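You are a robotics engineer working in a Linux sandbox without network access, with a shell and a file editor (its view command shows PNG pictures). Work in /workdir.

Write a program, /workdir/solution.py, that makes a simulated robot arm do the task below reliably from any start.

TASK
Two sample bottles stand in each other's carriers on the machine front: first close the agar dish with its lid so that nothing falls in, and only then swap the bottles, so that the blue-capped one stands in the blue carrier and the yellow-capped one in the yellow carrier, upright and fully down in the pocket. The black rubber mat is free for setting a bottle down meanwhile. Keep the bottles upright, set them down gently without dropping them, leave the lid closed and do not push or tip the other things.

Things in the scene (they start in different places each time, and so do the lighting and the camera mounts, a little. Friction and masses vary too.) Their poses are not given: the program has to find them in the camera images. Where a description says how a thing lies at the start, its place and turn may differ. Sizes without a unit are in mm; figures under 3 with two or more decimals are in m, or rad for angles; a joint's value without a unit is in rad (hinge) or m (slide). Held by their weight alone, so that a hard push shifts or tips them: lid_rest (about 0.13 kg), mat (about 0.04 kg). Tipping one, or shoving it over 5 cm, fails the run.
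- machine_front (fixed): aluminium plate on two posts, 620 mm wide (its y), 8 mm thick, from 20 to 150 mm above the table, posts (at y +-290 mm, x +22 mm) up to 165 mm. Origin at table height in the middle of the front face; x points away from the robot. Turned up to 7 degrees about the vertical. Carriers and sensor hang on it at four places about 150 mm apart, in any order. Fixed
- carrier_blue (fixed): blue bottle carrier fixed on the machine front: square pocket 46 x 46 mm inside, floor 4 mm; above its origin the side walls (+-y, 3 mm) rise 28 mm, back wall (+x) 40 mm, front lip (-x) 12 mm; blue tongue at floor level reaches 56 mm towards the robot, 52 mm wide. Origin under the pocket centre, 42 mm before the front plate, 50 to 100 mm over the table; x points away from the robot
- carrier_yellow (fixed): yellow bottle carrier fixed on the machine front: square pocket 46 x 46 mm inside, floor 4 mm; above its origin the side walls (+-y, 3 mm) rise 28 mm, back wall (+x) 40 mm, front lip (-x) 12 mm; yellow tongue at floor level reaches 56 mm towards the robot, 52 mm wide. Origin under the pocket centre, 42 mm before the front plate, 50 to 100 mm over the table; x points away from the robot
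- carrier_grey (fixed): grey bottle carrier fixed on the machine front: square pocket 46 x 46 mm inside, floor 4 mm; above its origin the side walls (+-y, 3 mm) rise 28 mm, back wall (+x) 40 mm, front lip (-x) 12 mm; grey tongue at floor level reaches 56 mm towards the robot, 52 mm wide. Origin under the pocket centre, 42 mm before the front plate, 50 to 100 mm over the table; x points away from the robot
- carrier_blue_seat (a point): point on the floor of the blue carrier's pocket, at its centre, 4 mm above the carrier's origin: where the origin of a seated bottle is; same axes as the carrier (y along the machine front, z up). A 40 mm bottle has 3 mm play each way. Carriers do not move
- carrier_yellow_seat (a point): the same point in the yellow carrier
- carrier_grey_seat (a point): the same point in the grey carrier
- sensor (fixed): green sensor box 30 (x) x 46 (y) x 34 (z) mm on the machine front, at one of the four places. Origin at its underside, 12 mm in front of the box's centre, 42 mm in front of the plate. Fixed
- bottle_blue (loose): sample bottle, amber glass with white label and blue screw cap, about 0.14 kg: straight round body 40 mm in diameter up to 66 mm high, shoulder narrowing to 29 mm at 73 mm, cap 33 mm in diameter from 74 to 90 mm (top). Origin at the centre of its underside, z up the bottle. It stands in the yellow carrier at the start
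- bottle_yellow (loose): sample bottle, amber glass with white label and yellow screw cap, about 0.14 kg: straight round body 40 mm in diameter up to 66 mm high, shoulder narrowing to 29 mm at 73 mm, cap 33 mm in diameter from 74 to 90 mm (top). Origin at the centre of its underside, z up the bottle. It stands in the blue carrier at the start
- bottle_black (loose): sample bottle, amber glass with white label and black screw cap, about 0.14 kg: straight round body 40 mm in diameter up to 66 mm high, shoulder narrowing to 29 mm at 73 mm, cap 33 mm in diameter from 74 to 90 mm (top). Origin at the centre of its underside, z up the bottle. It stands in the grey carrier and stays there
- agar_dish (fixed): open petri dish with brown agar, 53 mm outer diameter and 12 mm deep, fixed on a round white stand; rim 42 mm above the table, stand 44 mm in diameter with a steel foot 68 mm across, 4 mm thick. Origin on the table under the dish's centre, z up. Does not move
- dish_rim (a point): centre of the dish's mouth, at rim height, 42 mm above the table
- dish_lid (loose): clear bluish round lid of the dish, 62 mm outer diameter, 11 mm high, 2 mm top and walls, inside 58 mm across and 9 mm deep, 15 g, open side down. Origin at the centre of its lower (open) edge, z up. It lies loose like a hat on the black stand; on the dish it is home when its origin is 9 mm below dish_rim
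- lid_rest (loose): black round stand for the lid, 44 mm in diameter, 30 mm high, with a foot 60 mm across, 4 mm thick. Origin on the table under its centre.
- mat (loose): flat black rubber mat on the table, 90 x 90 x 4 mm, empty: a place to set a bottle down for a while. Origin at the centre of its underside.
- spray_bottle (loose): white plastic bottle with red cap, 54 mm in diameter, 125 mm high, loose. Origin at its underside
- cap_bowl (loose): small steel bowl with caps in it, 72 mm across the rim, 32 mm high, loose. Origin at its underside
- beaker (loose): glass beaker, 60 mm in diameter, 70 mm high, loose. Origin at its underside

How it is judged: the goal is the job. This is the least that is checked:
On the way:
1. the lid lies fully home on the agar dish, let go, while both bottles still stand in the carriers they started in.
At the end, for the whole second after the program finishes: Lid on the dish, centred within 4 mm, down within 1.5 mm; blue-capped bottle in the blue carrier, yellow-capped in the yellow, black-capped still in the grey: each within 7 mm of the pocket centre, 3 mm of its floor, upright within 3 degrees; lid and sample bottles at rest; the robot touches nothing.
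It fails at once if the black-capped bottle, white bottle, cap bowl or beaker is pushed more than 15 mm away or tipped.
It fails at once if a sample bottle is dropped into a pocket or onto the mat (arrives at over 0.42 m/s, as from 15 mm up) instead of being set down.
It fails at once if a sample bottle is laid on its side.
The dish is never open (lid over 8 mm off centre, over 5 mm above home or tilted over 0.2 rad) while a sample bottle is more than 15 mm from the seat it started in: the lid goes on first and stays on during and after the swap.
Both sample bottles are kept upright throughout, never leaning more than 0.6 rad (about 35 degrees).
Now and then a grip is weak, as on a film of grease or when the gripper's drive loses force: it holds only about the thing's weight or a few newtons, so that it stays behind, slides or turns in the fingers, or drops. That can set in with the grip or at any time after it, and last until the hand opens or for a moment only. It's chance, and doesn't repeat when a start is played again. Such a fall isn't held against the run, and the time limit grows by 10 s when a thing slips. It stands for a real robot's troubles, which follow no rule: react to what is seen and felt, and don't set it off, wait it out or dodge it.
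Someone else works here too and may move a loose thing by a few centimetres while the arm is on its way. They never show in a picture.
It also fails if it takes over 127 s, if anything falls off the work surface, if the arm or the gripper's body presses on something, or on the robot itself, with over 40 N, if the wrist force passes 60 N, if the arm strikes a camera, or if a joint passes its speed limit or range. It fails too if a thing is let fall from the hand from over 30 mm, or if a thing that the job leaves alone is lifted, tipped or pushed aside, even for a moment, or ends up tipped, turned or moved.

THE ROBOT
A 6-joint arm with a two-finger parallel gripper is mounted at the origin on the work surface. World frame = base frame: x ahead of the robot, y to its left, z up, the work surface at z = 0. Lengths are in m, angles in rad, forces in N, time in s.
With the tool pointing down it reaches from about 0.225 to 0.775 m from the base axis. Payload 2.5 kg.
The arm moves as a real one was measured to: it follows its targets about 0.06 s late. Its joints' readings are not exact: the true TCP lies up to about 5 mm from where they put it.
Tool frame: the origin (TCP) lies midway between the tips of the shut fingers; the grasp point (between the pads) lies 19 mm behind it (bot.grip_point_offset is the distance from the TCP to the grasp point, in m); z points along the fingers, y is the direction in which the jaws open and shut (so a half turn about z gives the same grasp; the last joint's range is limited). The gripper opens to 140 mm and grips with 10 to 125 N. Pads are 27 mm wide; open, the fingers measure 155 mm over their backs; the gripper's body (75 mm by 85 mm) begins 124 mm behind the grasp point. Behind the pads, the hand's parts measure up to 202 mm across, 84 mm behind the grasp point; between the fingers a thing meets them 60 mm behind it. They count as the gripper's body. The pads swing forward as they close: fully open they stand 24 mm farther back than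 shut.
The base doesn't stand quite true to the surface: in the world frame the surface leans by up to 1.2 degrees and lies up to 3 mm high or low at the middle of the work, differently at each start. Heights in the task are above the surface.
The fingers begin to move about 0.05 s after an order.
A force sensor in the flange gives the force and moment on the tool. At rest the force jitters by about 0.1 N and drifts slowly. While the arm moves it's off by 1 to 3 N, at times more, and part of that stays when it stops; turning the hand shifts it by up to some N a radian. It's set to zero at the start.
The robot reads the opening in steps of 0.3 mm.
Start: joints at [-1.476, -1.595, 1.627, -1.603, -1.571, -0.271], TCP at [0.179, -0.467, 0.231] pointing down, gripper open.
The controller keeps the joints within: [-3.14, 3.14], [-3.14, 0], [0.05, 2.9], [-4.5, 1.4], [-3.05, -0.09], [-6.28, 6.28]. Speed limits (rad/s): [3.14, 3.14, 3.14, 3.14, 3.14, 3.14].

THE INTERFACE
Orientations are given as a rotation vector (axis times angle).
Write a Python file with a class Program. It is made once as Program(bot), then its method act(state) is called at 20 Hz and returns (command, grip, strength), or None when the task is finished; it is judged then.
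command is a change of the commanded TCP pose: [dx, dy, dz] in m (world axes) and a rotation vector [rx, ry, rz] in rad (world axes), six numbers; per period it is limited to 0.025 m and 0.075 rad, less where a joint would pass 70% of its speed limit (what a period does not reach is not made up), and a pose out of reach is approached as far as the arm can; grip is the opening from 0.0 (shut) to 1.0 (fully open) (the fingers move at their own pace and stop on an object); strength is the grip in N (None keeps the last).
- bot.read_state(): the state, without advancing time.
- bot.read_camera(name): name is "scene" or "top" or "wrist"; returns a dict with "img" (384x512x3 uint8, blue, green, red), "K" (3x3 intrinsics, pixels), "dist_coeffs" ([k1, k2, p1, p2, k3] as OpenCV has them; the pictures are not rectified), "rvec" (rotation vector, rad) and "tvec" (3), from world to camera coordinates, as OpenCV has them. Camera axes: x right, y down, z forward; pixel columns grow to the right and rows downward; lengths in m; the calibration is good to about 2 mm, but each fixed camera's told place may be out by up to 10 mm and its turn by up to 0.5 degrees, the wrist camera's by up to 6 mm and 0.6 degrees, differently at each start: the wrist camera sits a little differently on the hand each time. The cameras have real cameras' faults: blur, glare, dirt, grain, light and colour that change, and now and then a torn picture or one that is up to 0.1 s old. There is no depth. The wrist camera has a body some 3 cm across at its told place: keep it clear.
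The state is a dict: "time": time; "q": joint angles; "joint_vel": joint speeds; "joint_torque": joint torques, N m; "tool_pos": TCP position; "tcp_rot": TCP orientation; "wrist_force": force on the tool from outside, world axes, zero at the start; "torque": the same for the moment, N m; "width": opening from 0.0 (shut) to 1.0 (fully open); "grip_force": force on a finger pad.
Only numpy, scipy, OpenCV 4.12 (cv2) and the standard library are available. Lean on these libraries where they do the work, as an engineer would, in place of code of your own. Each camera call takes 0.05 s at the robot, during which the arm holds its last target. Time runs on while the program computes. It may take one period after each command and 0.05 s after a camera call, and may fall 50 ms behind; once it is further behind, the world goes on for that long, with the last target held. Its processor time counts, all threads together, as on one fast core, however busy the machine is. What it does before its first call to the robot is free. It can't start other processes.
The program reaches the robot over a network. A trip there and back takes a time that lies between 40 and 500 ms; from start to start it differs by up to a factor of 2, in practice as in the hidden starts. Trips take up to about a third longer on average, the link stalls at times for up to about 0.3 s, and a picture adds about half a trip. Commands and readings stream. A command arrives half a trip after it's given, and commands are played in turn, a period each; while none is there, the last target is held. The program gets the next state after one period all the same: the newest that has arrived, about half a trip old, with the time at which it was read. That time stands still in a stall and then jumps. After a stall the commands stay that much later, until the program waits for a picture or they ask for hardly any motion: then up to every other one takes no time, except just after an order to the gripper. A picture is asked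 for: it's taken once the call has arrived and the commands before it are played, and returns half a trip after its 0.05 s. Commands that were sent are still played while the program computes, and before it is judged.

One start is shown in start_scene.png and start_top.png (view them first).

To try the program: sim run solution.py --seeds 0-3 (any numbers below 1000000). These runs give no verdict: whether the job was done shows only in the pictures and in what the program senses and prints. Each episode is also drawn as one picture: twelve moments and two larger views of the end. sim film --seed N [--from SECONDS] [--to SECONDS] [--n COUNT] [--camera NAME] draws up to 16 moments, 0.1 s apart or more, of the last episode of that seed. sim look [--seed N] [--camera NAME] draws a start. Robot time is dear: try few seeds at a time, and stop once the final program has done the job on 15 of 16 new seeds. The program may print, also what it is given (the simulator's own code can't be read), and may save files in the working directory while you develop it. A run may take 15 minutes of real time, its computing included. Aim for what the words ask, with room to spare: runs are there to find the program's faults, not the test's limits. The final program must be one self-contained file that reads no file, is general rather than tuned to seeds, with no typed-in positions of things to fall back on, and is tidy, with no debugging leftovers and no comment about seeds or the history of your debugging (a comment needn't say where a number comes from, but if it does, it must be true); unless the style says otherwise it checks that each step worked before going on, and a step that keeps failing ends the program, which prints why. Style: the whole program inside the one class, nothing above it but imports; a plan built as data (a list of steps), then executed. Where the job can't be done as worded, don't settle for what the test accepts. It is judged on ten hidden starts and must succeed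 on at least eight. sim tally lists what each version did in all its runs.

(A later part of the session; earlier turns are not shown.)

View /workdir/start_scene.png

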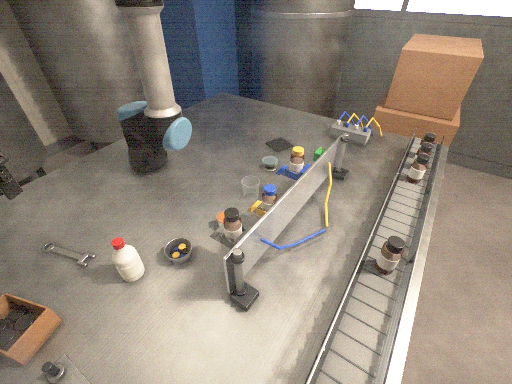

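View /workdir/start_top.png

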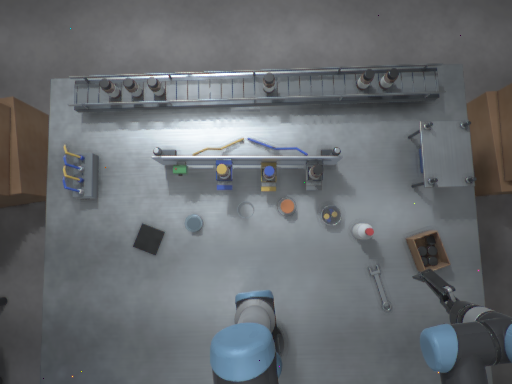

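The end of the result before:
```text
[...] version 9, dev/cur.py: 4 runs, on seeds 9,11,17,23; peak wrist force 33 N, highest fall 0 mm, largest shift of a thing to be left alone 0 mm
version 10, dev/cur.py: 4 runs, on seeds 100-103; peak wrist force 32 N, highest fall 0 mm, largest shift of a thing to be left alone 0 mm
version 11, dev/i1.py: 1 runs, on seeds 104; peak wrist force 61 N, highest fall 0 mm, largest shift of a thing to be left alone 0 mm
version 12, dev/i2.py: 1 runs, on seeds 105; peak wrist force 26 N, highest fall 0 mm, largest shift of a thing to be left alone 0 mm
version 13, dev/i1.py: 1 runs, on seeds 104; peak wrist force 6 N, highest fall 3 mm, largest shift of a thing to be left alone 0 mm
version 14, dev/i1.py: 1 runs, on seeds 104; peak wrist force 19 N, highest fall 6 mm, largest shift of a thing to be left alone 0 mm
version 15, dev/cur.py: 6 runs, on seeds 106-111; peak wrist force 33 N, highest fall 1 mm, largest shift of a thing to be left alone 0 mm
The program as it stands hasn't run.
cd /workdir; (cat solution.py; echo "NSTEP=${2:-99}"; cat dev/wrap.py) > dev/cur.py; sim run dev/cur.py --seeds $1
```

```bash
cd /workdir && sed -n 305,682p solution.py
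```

```bash
cd /workdir && sim run solution.py --seeds 200-203
```

```text
        """Brings the bottle over a carrier, or over the mat if that is None, and sets it down."""
        cap = f"{bottle} cap"
        mark, clear = (f"{carrier} tongue", 0.043) if carrier else ("mat", 0.012)
        for _ in range(self.ATTEMPTS):
            before, foot = self.place[mark], self.landing(carrier)
            yaw, entry = self.way_in(mark, self.aim(foot, self.yaw), self.BOTTLE_GRIP)
            yield from self.travel(np.append((self.aim(foot, yaw) + entry)[:2], self.CARRY), yaw, self.CARRY)
            if not self.holds_body():
                yield from self.check_bottle(cap, (yield from self.steady_picture()))
            yield from self.move(self.aim(foot, yaw) + entry + (clear + 0.025) * self.UP, speed=0.3)
            shot = yield from self.steady_picture()
            yield from self.check_bottle(cap, shot)
            self.sight(mark, shot, 0.008 if carrier else 0.06)
            if self.near(self.place[mark], before, 0.008):
                break
        foot = self.landing(carrier)
        yield from self.move(self.aim(foot, yaw) + entry + clear * self.UP, speed=0.1)
        yield from self.set_bottle_down(bottle, carrier, foot, clear, entry)

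    def set_bottle_down(self, bottle, carrier, foot, clear, entry=np.zeros(3)):
        """Lowers the bottle until it stands, lets go and checks it. The height of an early touch
        tells which of the pocket's walls is in the way."""
        cap, axes = f"{bottle} cap", self.turn(self.machine_yaw)
        nudge, sideways, allowed = np.zeros(3), 0.0025, 0.005 if carrier else 0.012
        for _ in range(self.ATTEMPTS):
            target = self.aim(foot + axes @ nudge, self.yaw)
            yield from self.move(target + clear * self.UP, speed=0.1)
            gap = yield from self.lower(target[2])
            slide = yield from self.check_bottle(cap, (yield from self.steady_picture()))
            if slide < -self.LEAST_SLIDE or gap > allowed:
                gap -= slide
            if gap < allowed:
                break
            print(f"The bottle stopped {gap * 1000:.0f} mm short; trying again.")
            clear = gap + 0.005
            yield from self.move(self.pos + 0.005 * self.UP)
            if gap < 0.016:  # the front lip
                nudge[0], allowed = nudge[0] + 0.0025, 0.0065
            elif gap < 0.03:  # a side wall
                nudge[1], sideways = sideways, -sideways
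            else:  # the back wall
                nudge[0] -= 0.0025
        else:
            raise self.Failure("the bottle does not go down")
        foot = self.pos + self.hand() @ self.held
        yield from self.let_go(self.BOTTLE_GRIP)
        self.stands_in[bottle] = carrier
        self.expect(cap, foot + self.HEIGHT["cap"] * self.UP, (0.005, 0.005, 0.0005))
        yield from self.move(self.pos + entry, speed=0.1)
        yield from self.move(np.append(self.pos[:2], self.place[cap][2] + 0.02))
        shot = yield from self.steady_picture()
        if not (self.stands_at(shot, foot, bottle) or self.stands_at(self.picture("wrist"), foot, bottle)):
            self.lost = True
            raise self.Failure("the bottle does not stand where it was set down")

    def withdraw(self):
        yield from self.move(np.append(self.pos[:2], self.CARRY))

    # --------------------------------------------------------------- gripping

    def grasp(self, name, grip, flat=False):
        """Hovers over a thing until it is seen to be there, then goes down and closes on it.
        A flat thing on the table is gripped just above where the fingers feel the table."""
        width, self.opening, force, depth = grip
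        for _ in range(self.ATTEMPTS):
            before = self.place[name]
            yaw, entry = self.way_in(name, before - depth * self.UP, grip)
            yield from self.travel(before + entry + 0.02 * self.UP, yaw)
            if not (yield from self.glance(name, 0.06 if self.may_move(name) else 0.008)):
                self.lost = True
                raise self.Failure(f"the {name} is not under the hand")
            if self.near(self.place[name], before, 0.008):
                break
        target = self.place[name] - self.hand()[:, 2] * (0.0 if flat else depth)
        yield from self.move(np.append((target + entry)[:2], self.pos[2]))
        yield from self.move(target + entry, speed=0.12)
        yield from self.move(target, speed=0.08)
        if flat:
            yield from self.lower(target[2] - 0.011, creep=0.0016)
            yield from self.move(self.pos + 0.005 * self.UP)
        yield from self.set_fingers(0.0, force)
        if abs(self.width() - width) > 0.004:
            yield from self.let_go(grip)
            yield from self.move(self.pos + entry, speed=0.1)
            raise self.Failure(f"the fingers did not close on the {name}")
        self.held, self.exit = (self.place[name] - self.pos) @ self.hand(), entry
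        self.retire(name)

    def lift(self, name, grip):
        if self.state["grip_force"] < grip[2] / 2:
            yield from self.let_go(grip)
            yield from self.move(self.pos + self.exit, speed=0.1)
            raise self.Failure(f"the grip on the {name} feels weak")
        if self.exit.any():
            yield from self.move(self.pos + 0.012 * self.UP, speed=0.08)
            yield from self.move(self.pos + self.exit, speed=0.08)
        yield from self.move(self.pos + self.LIFT * self.UP, speed=0.12)
        yield from self.settle()
        yield from self.check_grip(name)

    def check_grip(self, name):
        """Fails if the fingers have closed past the lid, or past a bottle's cap."""
        grip, least = (self.LID_GRIP, 0.057) if name == "lid" else (self.BOTTLE_GRIP, self.EMPTY)
        if self.width() < least:
            yield from self.let_go(grip)
            still_below = self.near(self.pos, self.place[name], 0.05)
            self.lost = not (still_below and (yield from self.glance(name, 0.015)))
            raise self.Failure(f"the {name} slipped out of the fingers")

    def let_go(self, grip):
        yield from self.set_fingers(grip[1])
        self.held = None

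    # --------------------------------------------------------------- geometry

    @staticmethod
    def turn(yaw, pitch=0.0):
        return Rotation.from_euler("ZY", [yaw, pitch]).as_matrix()

    @staticmethod
    def yaw_of_machine(a, b):
        return np.arctan((a[0] - b[0]) / (b[1] - a[1]))

    def facing(self):
        """The hand's yaw with the jaws along the machine and the camera on the robot's side."""
        return self.machine_yaw - np.pi

    def ahead(self):
        return self.turn(self.machine_yaw)[:, 0]

    def seat(self, carrier):
        """A carrier's seat: behind its tongue, and below the cap of the bottle that first stood in it."""
        x, y, _ = self.place[f"{carrier} tongue"] + self.TONGUE_REACH * self.ahead()
        return np.array([x, y, self.place[self.first_cap[carrier]][2] - self.HEIGHT["cap"]])

    def landing(self, carrier):
        """Where a bottle's foot is to go: a carrier's seat, or on the mat and clear of the tongues."""
        if carrier:
            return self.seat(carrier)
        return self.place["mat"] - np.clip(self.overhang(self.place["mat"]) + 0.035, 0, 0.02) * self.ahead()

    def lid_home(self):
        return self.place["dish"] + (self.HEIGHT["closed lid"] - self.HEIGHT["dish"]) * self.UP

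    def tilt(self, pos, errors):
        """The rotation vector by which the hand hangs askew; it turns with the arm's base."""
        swing = np.arctan2(pos[..., 1], pos[..., 0])
        lean = (errors[6] + 1j * errors[7]) * np.exp(1j * swing)
        return np.stack([lean.real, lean.imag, 0 * swing], axis=-1)

    def hand(self, pos=None, yaw=None):
        """The hand's true axes: x towards its camera, y along the jaws, z up."""
        pos, yaw = (self.pos, self.yaw) if pos is None else (pos, yaw)
        return cv2.Rodrigues(self.tilt(pos, self.errors))[0] @ self.turn(yaw, self.pitch)

    def note_table(self, name):
        self.table_heights[name] = self.place[name] - self.HEIGHT[name] * self.UP

    def table(self, place):
        """The table's height at a place, from the things measured on it."""
        rows = [[1, *spot] for spot in self.table_heights.values()]
        rows = np.array(rows + [[0, 0.2, 0, 0], [0, 0, 0.2, 0]])  # the last two favour a level table
        return np.linalg.lstsq(rows[:, :3], rows[:, 3], rcond=None)[0] @ [1, *place[:2]]

    def seats(self):
        """The coloured carriers' seats and the places where the grey one may hang, at its highest."""
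        along = self.turn(self.machine_yaw)[:, 1]
        known = [self.seat("blue"), self.seat("yellow")]
        taken = [(place - known[0]) @ along for place in known + [self.place["sensor"]]]
        slots = np.mean([t - 0.15 * round(t / 0.15) for t in taken]) + 0.15 * np.arange(-3, 4)
        free = [s for s in slots if 0.075 < np.abs(s - taken).min() and np.abs(s - taken).max() < 0.525]
        return known + [np.append((known[0] + s * along)[:2], 0.104) for s in free]

    def surroundings(self, besides):
        """What the hand must keep clear of, as upright cylinders (place, radius, top)."""
        shapes = {"spray": (0.027, 0.125), "bowl": (0.036, 0.032), "dish": (0.034, 0.044),
                  "lid": (0.031, 0.032), "sensor": (0.03, 0.14)}
        things = [(self.place[name], *shape) for name, shape in shapes.items() if name != besides]
        things += self.glass.values()
        axes = self.turn(self.machine_yaw)
        for seat in self.seats():
            things.append((seat, 0.03, seat[2] + self.HEIGHT["cap"]))
            things += [(seat + axes @ [-0.043, y, 0], 0.016, seat[2]) for y in (-0.013, 0.013)]
        return things

    def overhang(self, place):
        """How far a place lies behind the front edge of a tongue that the hand could meet there."""
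        offsets = [(place - seat) @ self.turn(self.machine_yaw) for seat in self.seats()]
        return max([x + 0.056 for x, y, _ in offsets if abs(y) < 0.11], default=-1.0)

    def way_in(self, name, target, grip):
        """The yaw that leaves the hand most room at a target, and a way round an overhanging tongue."""
        width, opening, _, _ = grip
        if any(self.near(target, seat, 0.02) and target[2] > seat[2] for seat in self.seats()):
            return self.facing(), np.zeros(3)
        detour = self.overhang(target) + width / 2 + 0.006
        if detour > 0:
            return self.facing(), -detour * self.ahead()
        turns = np.radians(np.arange(-90, 91, 5))
        cost = 0.03 * np.abs(turns)
        for place, radius, top in self.surroundings(name):
            height = top + 0.01 - target[2]
            if height > 0:
                half_x = np.interp(height, [0.05, 0.08, 0.135, 0.145], [0.014, 0.02, 0.02, 0.04])
                half_y = opening / 2 + np.interp(height, [0.0, 0.045, 0.09], [0.008, 0.012, 0.038])
                x, y, _ = Rotation.from_euler("z", -self.facing() - turns).apply(place - target).T
                x -= np.clip(x, 0, height * np.tan(self.wanted_pitch))
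                room = np.hypot(np.maximum(abs(x) - half_x, 0), np.maximum(abs(y) - half_y, 0)) - radius
                cost += np.exp(-room / 0.008)
        return self.facing() + turns[np.argmin(cost)], np.zeros(3)

    def safe_height(self, *places):
        near = max((place - self.seat("blue")) @ self.ahead() for place in places) > -0.14
        return self.HIGH if near else self.LOW

    # ----------------------------------------------------------------- motion

    def command(self, shift=(0.0, 0.0, 0.0), twist=0.0, nod=0.0):
        before = self.turn(self.yaw, self.pitch)
        self.pos, self.yaw, self.pitch = self.pos + shift, self.yaw + twist, self.pitch + nod
        rotation = Rotation.from_matrix(self.turn(self.yaw, self.pitch) @ before.T).as_rotvec()
        return [*shift, *rotation], self.opening / self.FULL_OPENING, self.strength

    def wait(self, periods):
        for _ in range(periods):
            yield self.command()

    def settle(self):
        yield from self.wait(5)

    def arrive(self):
        """Waits until the readings, which come late, show the arm at rest at its target."""
        calm = 0
        for _ in range(40):
            there = np.linalg.norm(self.state["tool_pos"] - self.pos) < 0.001
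            calm = calm + 1 if there and np.abs(self.state["joint_vel"]).max() < 0.03 else 0
            if calm == 2:
                return
            yield self.command()

    def move(self, target, yaw=None, speed=0.4):
        """A straight move that starts and ends softly; speed is its peak."""
        shift = target - self.pos
        twist, nod = (0.0, 0.0) if yaw is None else (yaw - self.yaw, self.wanted_pitch - self.pitch)
        length, angle = np.linalg.norm(shift), np.hypot(twist, 2 * nod)
        if length < 1e-4 and angle < 1e-3:
            return
        swing = abs(np.arctan2(target[1], target[0]) - np.arctan2(self.pos[1], self.pos[0]))
        duration = max(np.pi / 2 * max(length / speed, angle / 1.4, (angle + 1.3 * swing) / 2.0),
                       np.pi * np.sqrt(length / (4.5 if self.held is None else 3.0)))
        phase = np.linspace(0, np.pi, int(duration / self.PERIOD) + 2)
        for share in np.diff(-np.cos(phase)) / 2:
            yield self.command(shift * share, twist * share, nod * share)

    def travel(self, target, yaw, height=0.0, opening=None):
        """Up, across and down, unless the target is right beside the hand."""
        if not self.near(target, self.pos, 0.008) or np.hypot(yaw - self.yaw, self.wanted_pitch - self.pitch) > 0.05:
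            height = max(height, self.safe_height(self.pos, target))
            if self.pos[2] < height:
                yield from self.move(np.append(self.pos[:2], height))
            self.opening = opening or self.opening
            yield from self.move(np.append(target[:2], max(height, target[2])), yaw)
        yield from self.move(target, yaw, 0.3)

    def width(self):
        return self.state["width"] * self.FULL_OPENING

    def set_fingers(self, opening, strength=None):
        """Orders the fingers and waits until they have moved and stopped."""
        self.opening, self.strength = opening, strength
        start, widths = self.width(), {}
        for _ in range(50):
            yield self.command()
            widths[self.state["time"]] = self.width()
            recent = list(widths.values())[-4:]
            if len(recent) == 4 and np.ptp(recent) < 0.0007 and abs(recent[-1] - start) > 0.003:
                return

    def lower(self, level, creep=0.005):
        """Lowers the hand until it feels a touch; returns how far above the level it stopped."""
        yield from self.arrive()
        if self.held is not None and self.width() < self.EMPTY:
            return 0.0
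        bottom, forces = level - 0.007, [self.state["wrist_force"][2]] * 3
        for _ in range(300):
            height, force = self.state["tool_pos"][2], self.state["wrist_force"][2]
            if force - np.median(forces[-20:]) > self.TOUCH_FORCE or height < bottom + 0.0004:
                break
            forces.append(force)
            speed = 4.4 * creep if self.pos[2] > level + 0.0045 else creep
            floor = max(bottom, height - 0.5 * speed)
            yield self.command(-np.clip(self.pos[2] - floor, 0, speed * self.PERIOD) * self.UP)
        yield self.command((height - self.pos[2]) * self.UP)
        return height - level

    # -------------------------------------------------------------- landmarks

    def steady_picture(self):
        yield from self.settle()
        shot = self.picture("wrist")
        if np.linalg.norm(shot["tcp"] - self.pos) > 0.003:
            yield from self.settle()
            shot = self.picture("wrist")
            self.pos = shot["tcp"]
        return shot

    def look(self, place, yaw, back, side, height):
        """A wrist picture from above a place, which lies (back, side) from the camera in hand axes."""
        self.wanted_pitch = 0.0
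        target = place - self.turn(yaw) @ (self.camera_offset + [back, side, 0])
        target[2] = max(height, self.safe_height(self.pos, target))
        yield from self.travel(target, yaw, opening=self.FULL_OPENING if self.held is None else None)
        return (yield from self.steady_picture())

    def glance(self, name, search):
        """Sights a landmark from where the hand is; a spoilt picture is taken again."""
        shot = yield from self.steady_picture()
        return self.sight(name, shot, search) or self.sight(name, self.picture("wrist"), search)

    def survey(self, names, views, search):
        """Sights landmarks from every view, and from some in between if that was not enough."""
        spare = [(yaw, back - 0.03, 0.6 * side, height + 0.2) for yaw, back, side, height in views[:2]]
        shots = []
        for view in views + spare:
            shots.append((yield from self.look(self.place[names[0]], *view)))
            for name in names:
                self.sight(name, shots[-1], search)
            if min(map(self.count, names)) >= len(views):
                return shots
        raise self.Failure(f"no good views of the {' and the '.join(names)}")

    def count(self, name):
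        return sum(sighting[0] == name for sighting in self.sightings)

    def may_move(self, name):
        return name in ("lid", "mat") or (name.endswith("cap") and not self.stands_in[name.split()[0]])

    def expect(self, name, place, spread):
        """Forgets the sightings of a landmark and starts afresh from a guess."""
        self.sightings = [sighting for sighting in self.sightings if sighting[0] != name]
        self.place[name], self.prior[name] = place, (place, np.array(spread))

    def retire(self, name):
        """Keeps the sightings of a thing that is about to move, for the calibration only."""
        former = f"{name} {len(self.place)}"
        self.place[former], self.prior[former] = self.place[name], self.prior[name]
        self.sightings = [(former if seen == name else seen, *rest) for seen, *rest in self.sightings]
        self.first_cap = {carrier: former if cap == name else cap for carrier, cap in self.first_cap.items()}
        self.expect(name, self.place[name], (0.005, 0.005, 0.0005))

    def sight(self, name, shot, search):
        """Adds what a picture shows of a landmark to its estimate; False if it shows nothing."""
        found = self.outline(shot, name, self.place[name], search)
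        if found is None:
            return False
        if self.may_move(name) and self.count(name):
            height_known = self.count(name) > 1 or self.prior[name][1][2] < 0.002
            if not self.near(found, self.place[name], 0.006 if height_known else 0.01):
                self.expect(name, found, (0.02, 0.02, 0.001 if height_known else 0.02))
        rot, pos = self.pose_of(shot)
        local = (found - pos) @ rot
        # The arm's own errors count for more the farther the TCP is from the landmark.
        noise = np.hypot(0.0005, 0.0015 * np.linalg.norm(found - shot["tcp"]) / local[2])
        self.sightings.append((name, shot["rot"], shot["pos"], shot["tcp"], local[:2] / local[2], [noise]))
        self.adjust()
        return True

    def adjust(self):
        """Bundle adjustment of the landmarks, the wrist camera's seat and the hand's tilt."""
        seen, rots, centres, tcps, rays, noise = map(np.array, zip(*self.sightings))
        names, index = np.unique(seen, return_inverse=True)
        guess = np.concatenate([np.zeros(8)] + [self.prior[name][0] for name in names])
        spread = np.concatenate([[0.006] * 3, [0.003] * 3, [0.008] * 2] + [self.prior[name][1] for name in names])

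        def residuals(scaled):
            x = guess + scaled * spread
            from_tcp = x[8:].reshape(-1, 3)[index] - tcps
            from_camera = Rotation.from_rotvec(-self.tilt(tcps, x)).apply(from_tcp) + tcps - centres
```

```text
seed 200: ran (94.24 s, 0.42 s of it while the program computed)
  peaks (forces smoothed over 0.04 s; joint_speed as a share of its limit): {'wrist_N': 24.21, 'joint_speed': 0.6}
  printed:
    Failed to close the dish (attempt 1): the lid slipped out of the fingers.
    Done: the dish is closed and the bottles are swapped.
seed 201: ran (85.97 s, 0.59 s of it while the program computed)
  peaks (forces smoothed over 0.04 s; joint_speed as a share of its limit): {'wrist_N': 28.46, 'joint_speed': 0.54}
  printed:
    Done: the dish is closed and the bottles are swapped.
seed 202: ran (93.07 s, 0.36 s of it while the program computed)
  peaks (forces smoothed over 0.04 s; joint_speed as a share of its limit): {'wrist_N': 22.61, 'joint_speed': 0.65}
  printed:
    Done: the dish is closed and the bottles are swapped.
seed 203: ran (86.93 s, 0.42 s of it while the program computed)
  peaks (forces smoothed over 0.04 s; joint_speed as a share of its limit): {'wrist_N': 25.94, 'joint_speed': 0.43}
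  printed:
    Done: the dish is closed and the bottles are swapped.
seed 200 drawn, picture: /workdir/pics/film_34_200.png
seed 201 drawn, picture: /workdir/pics/film_34_201.png
seed 202 drawn, picture: /workdir/pics/film_34_202.png
seed 203 drawn, picture: /workdir/pics/film_34_203.png
4 run
```

View /workdir/pics/film_34_200.png

View /workdir/pics/film_34_201.png

View /workdir/pics/film_34_202.png

View /workdir/pics/film_34_203.png

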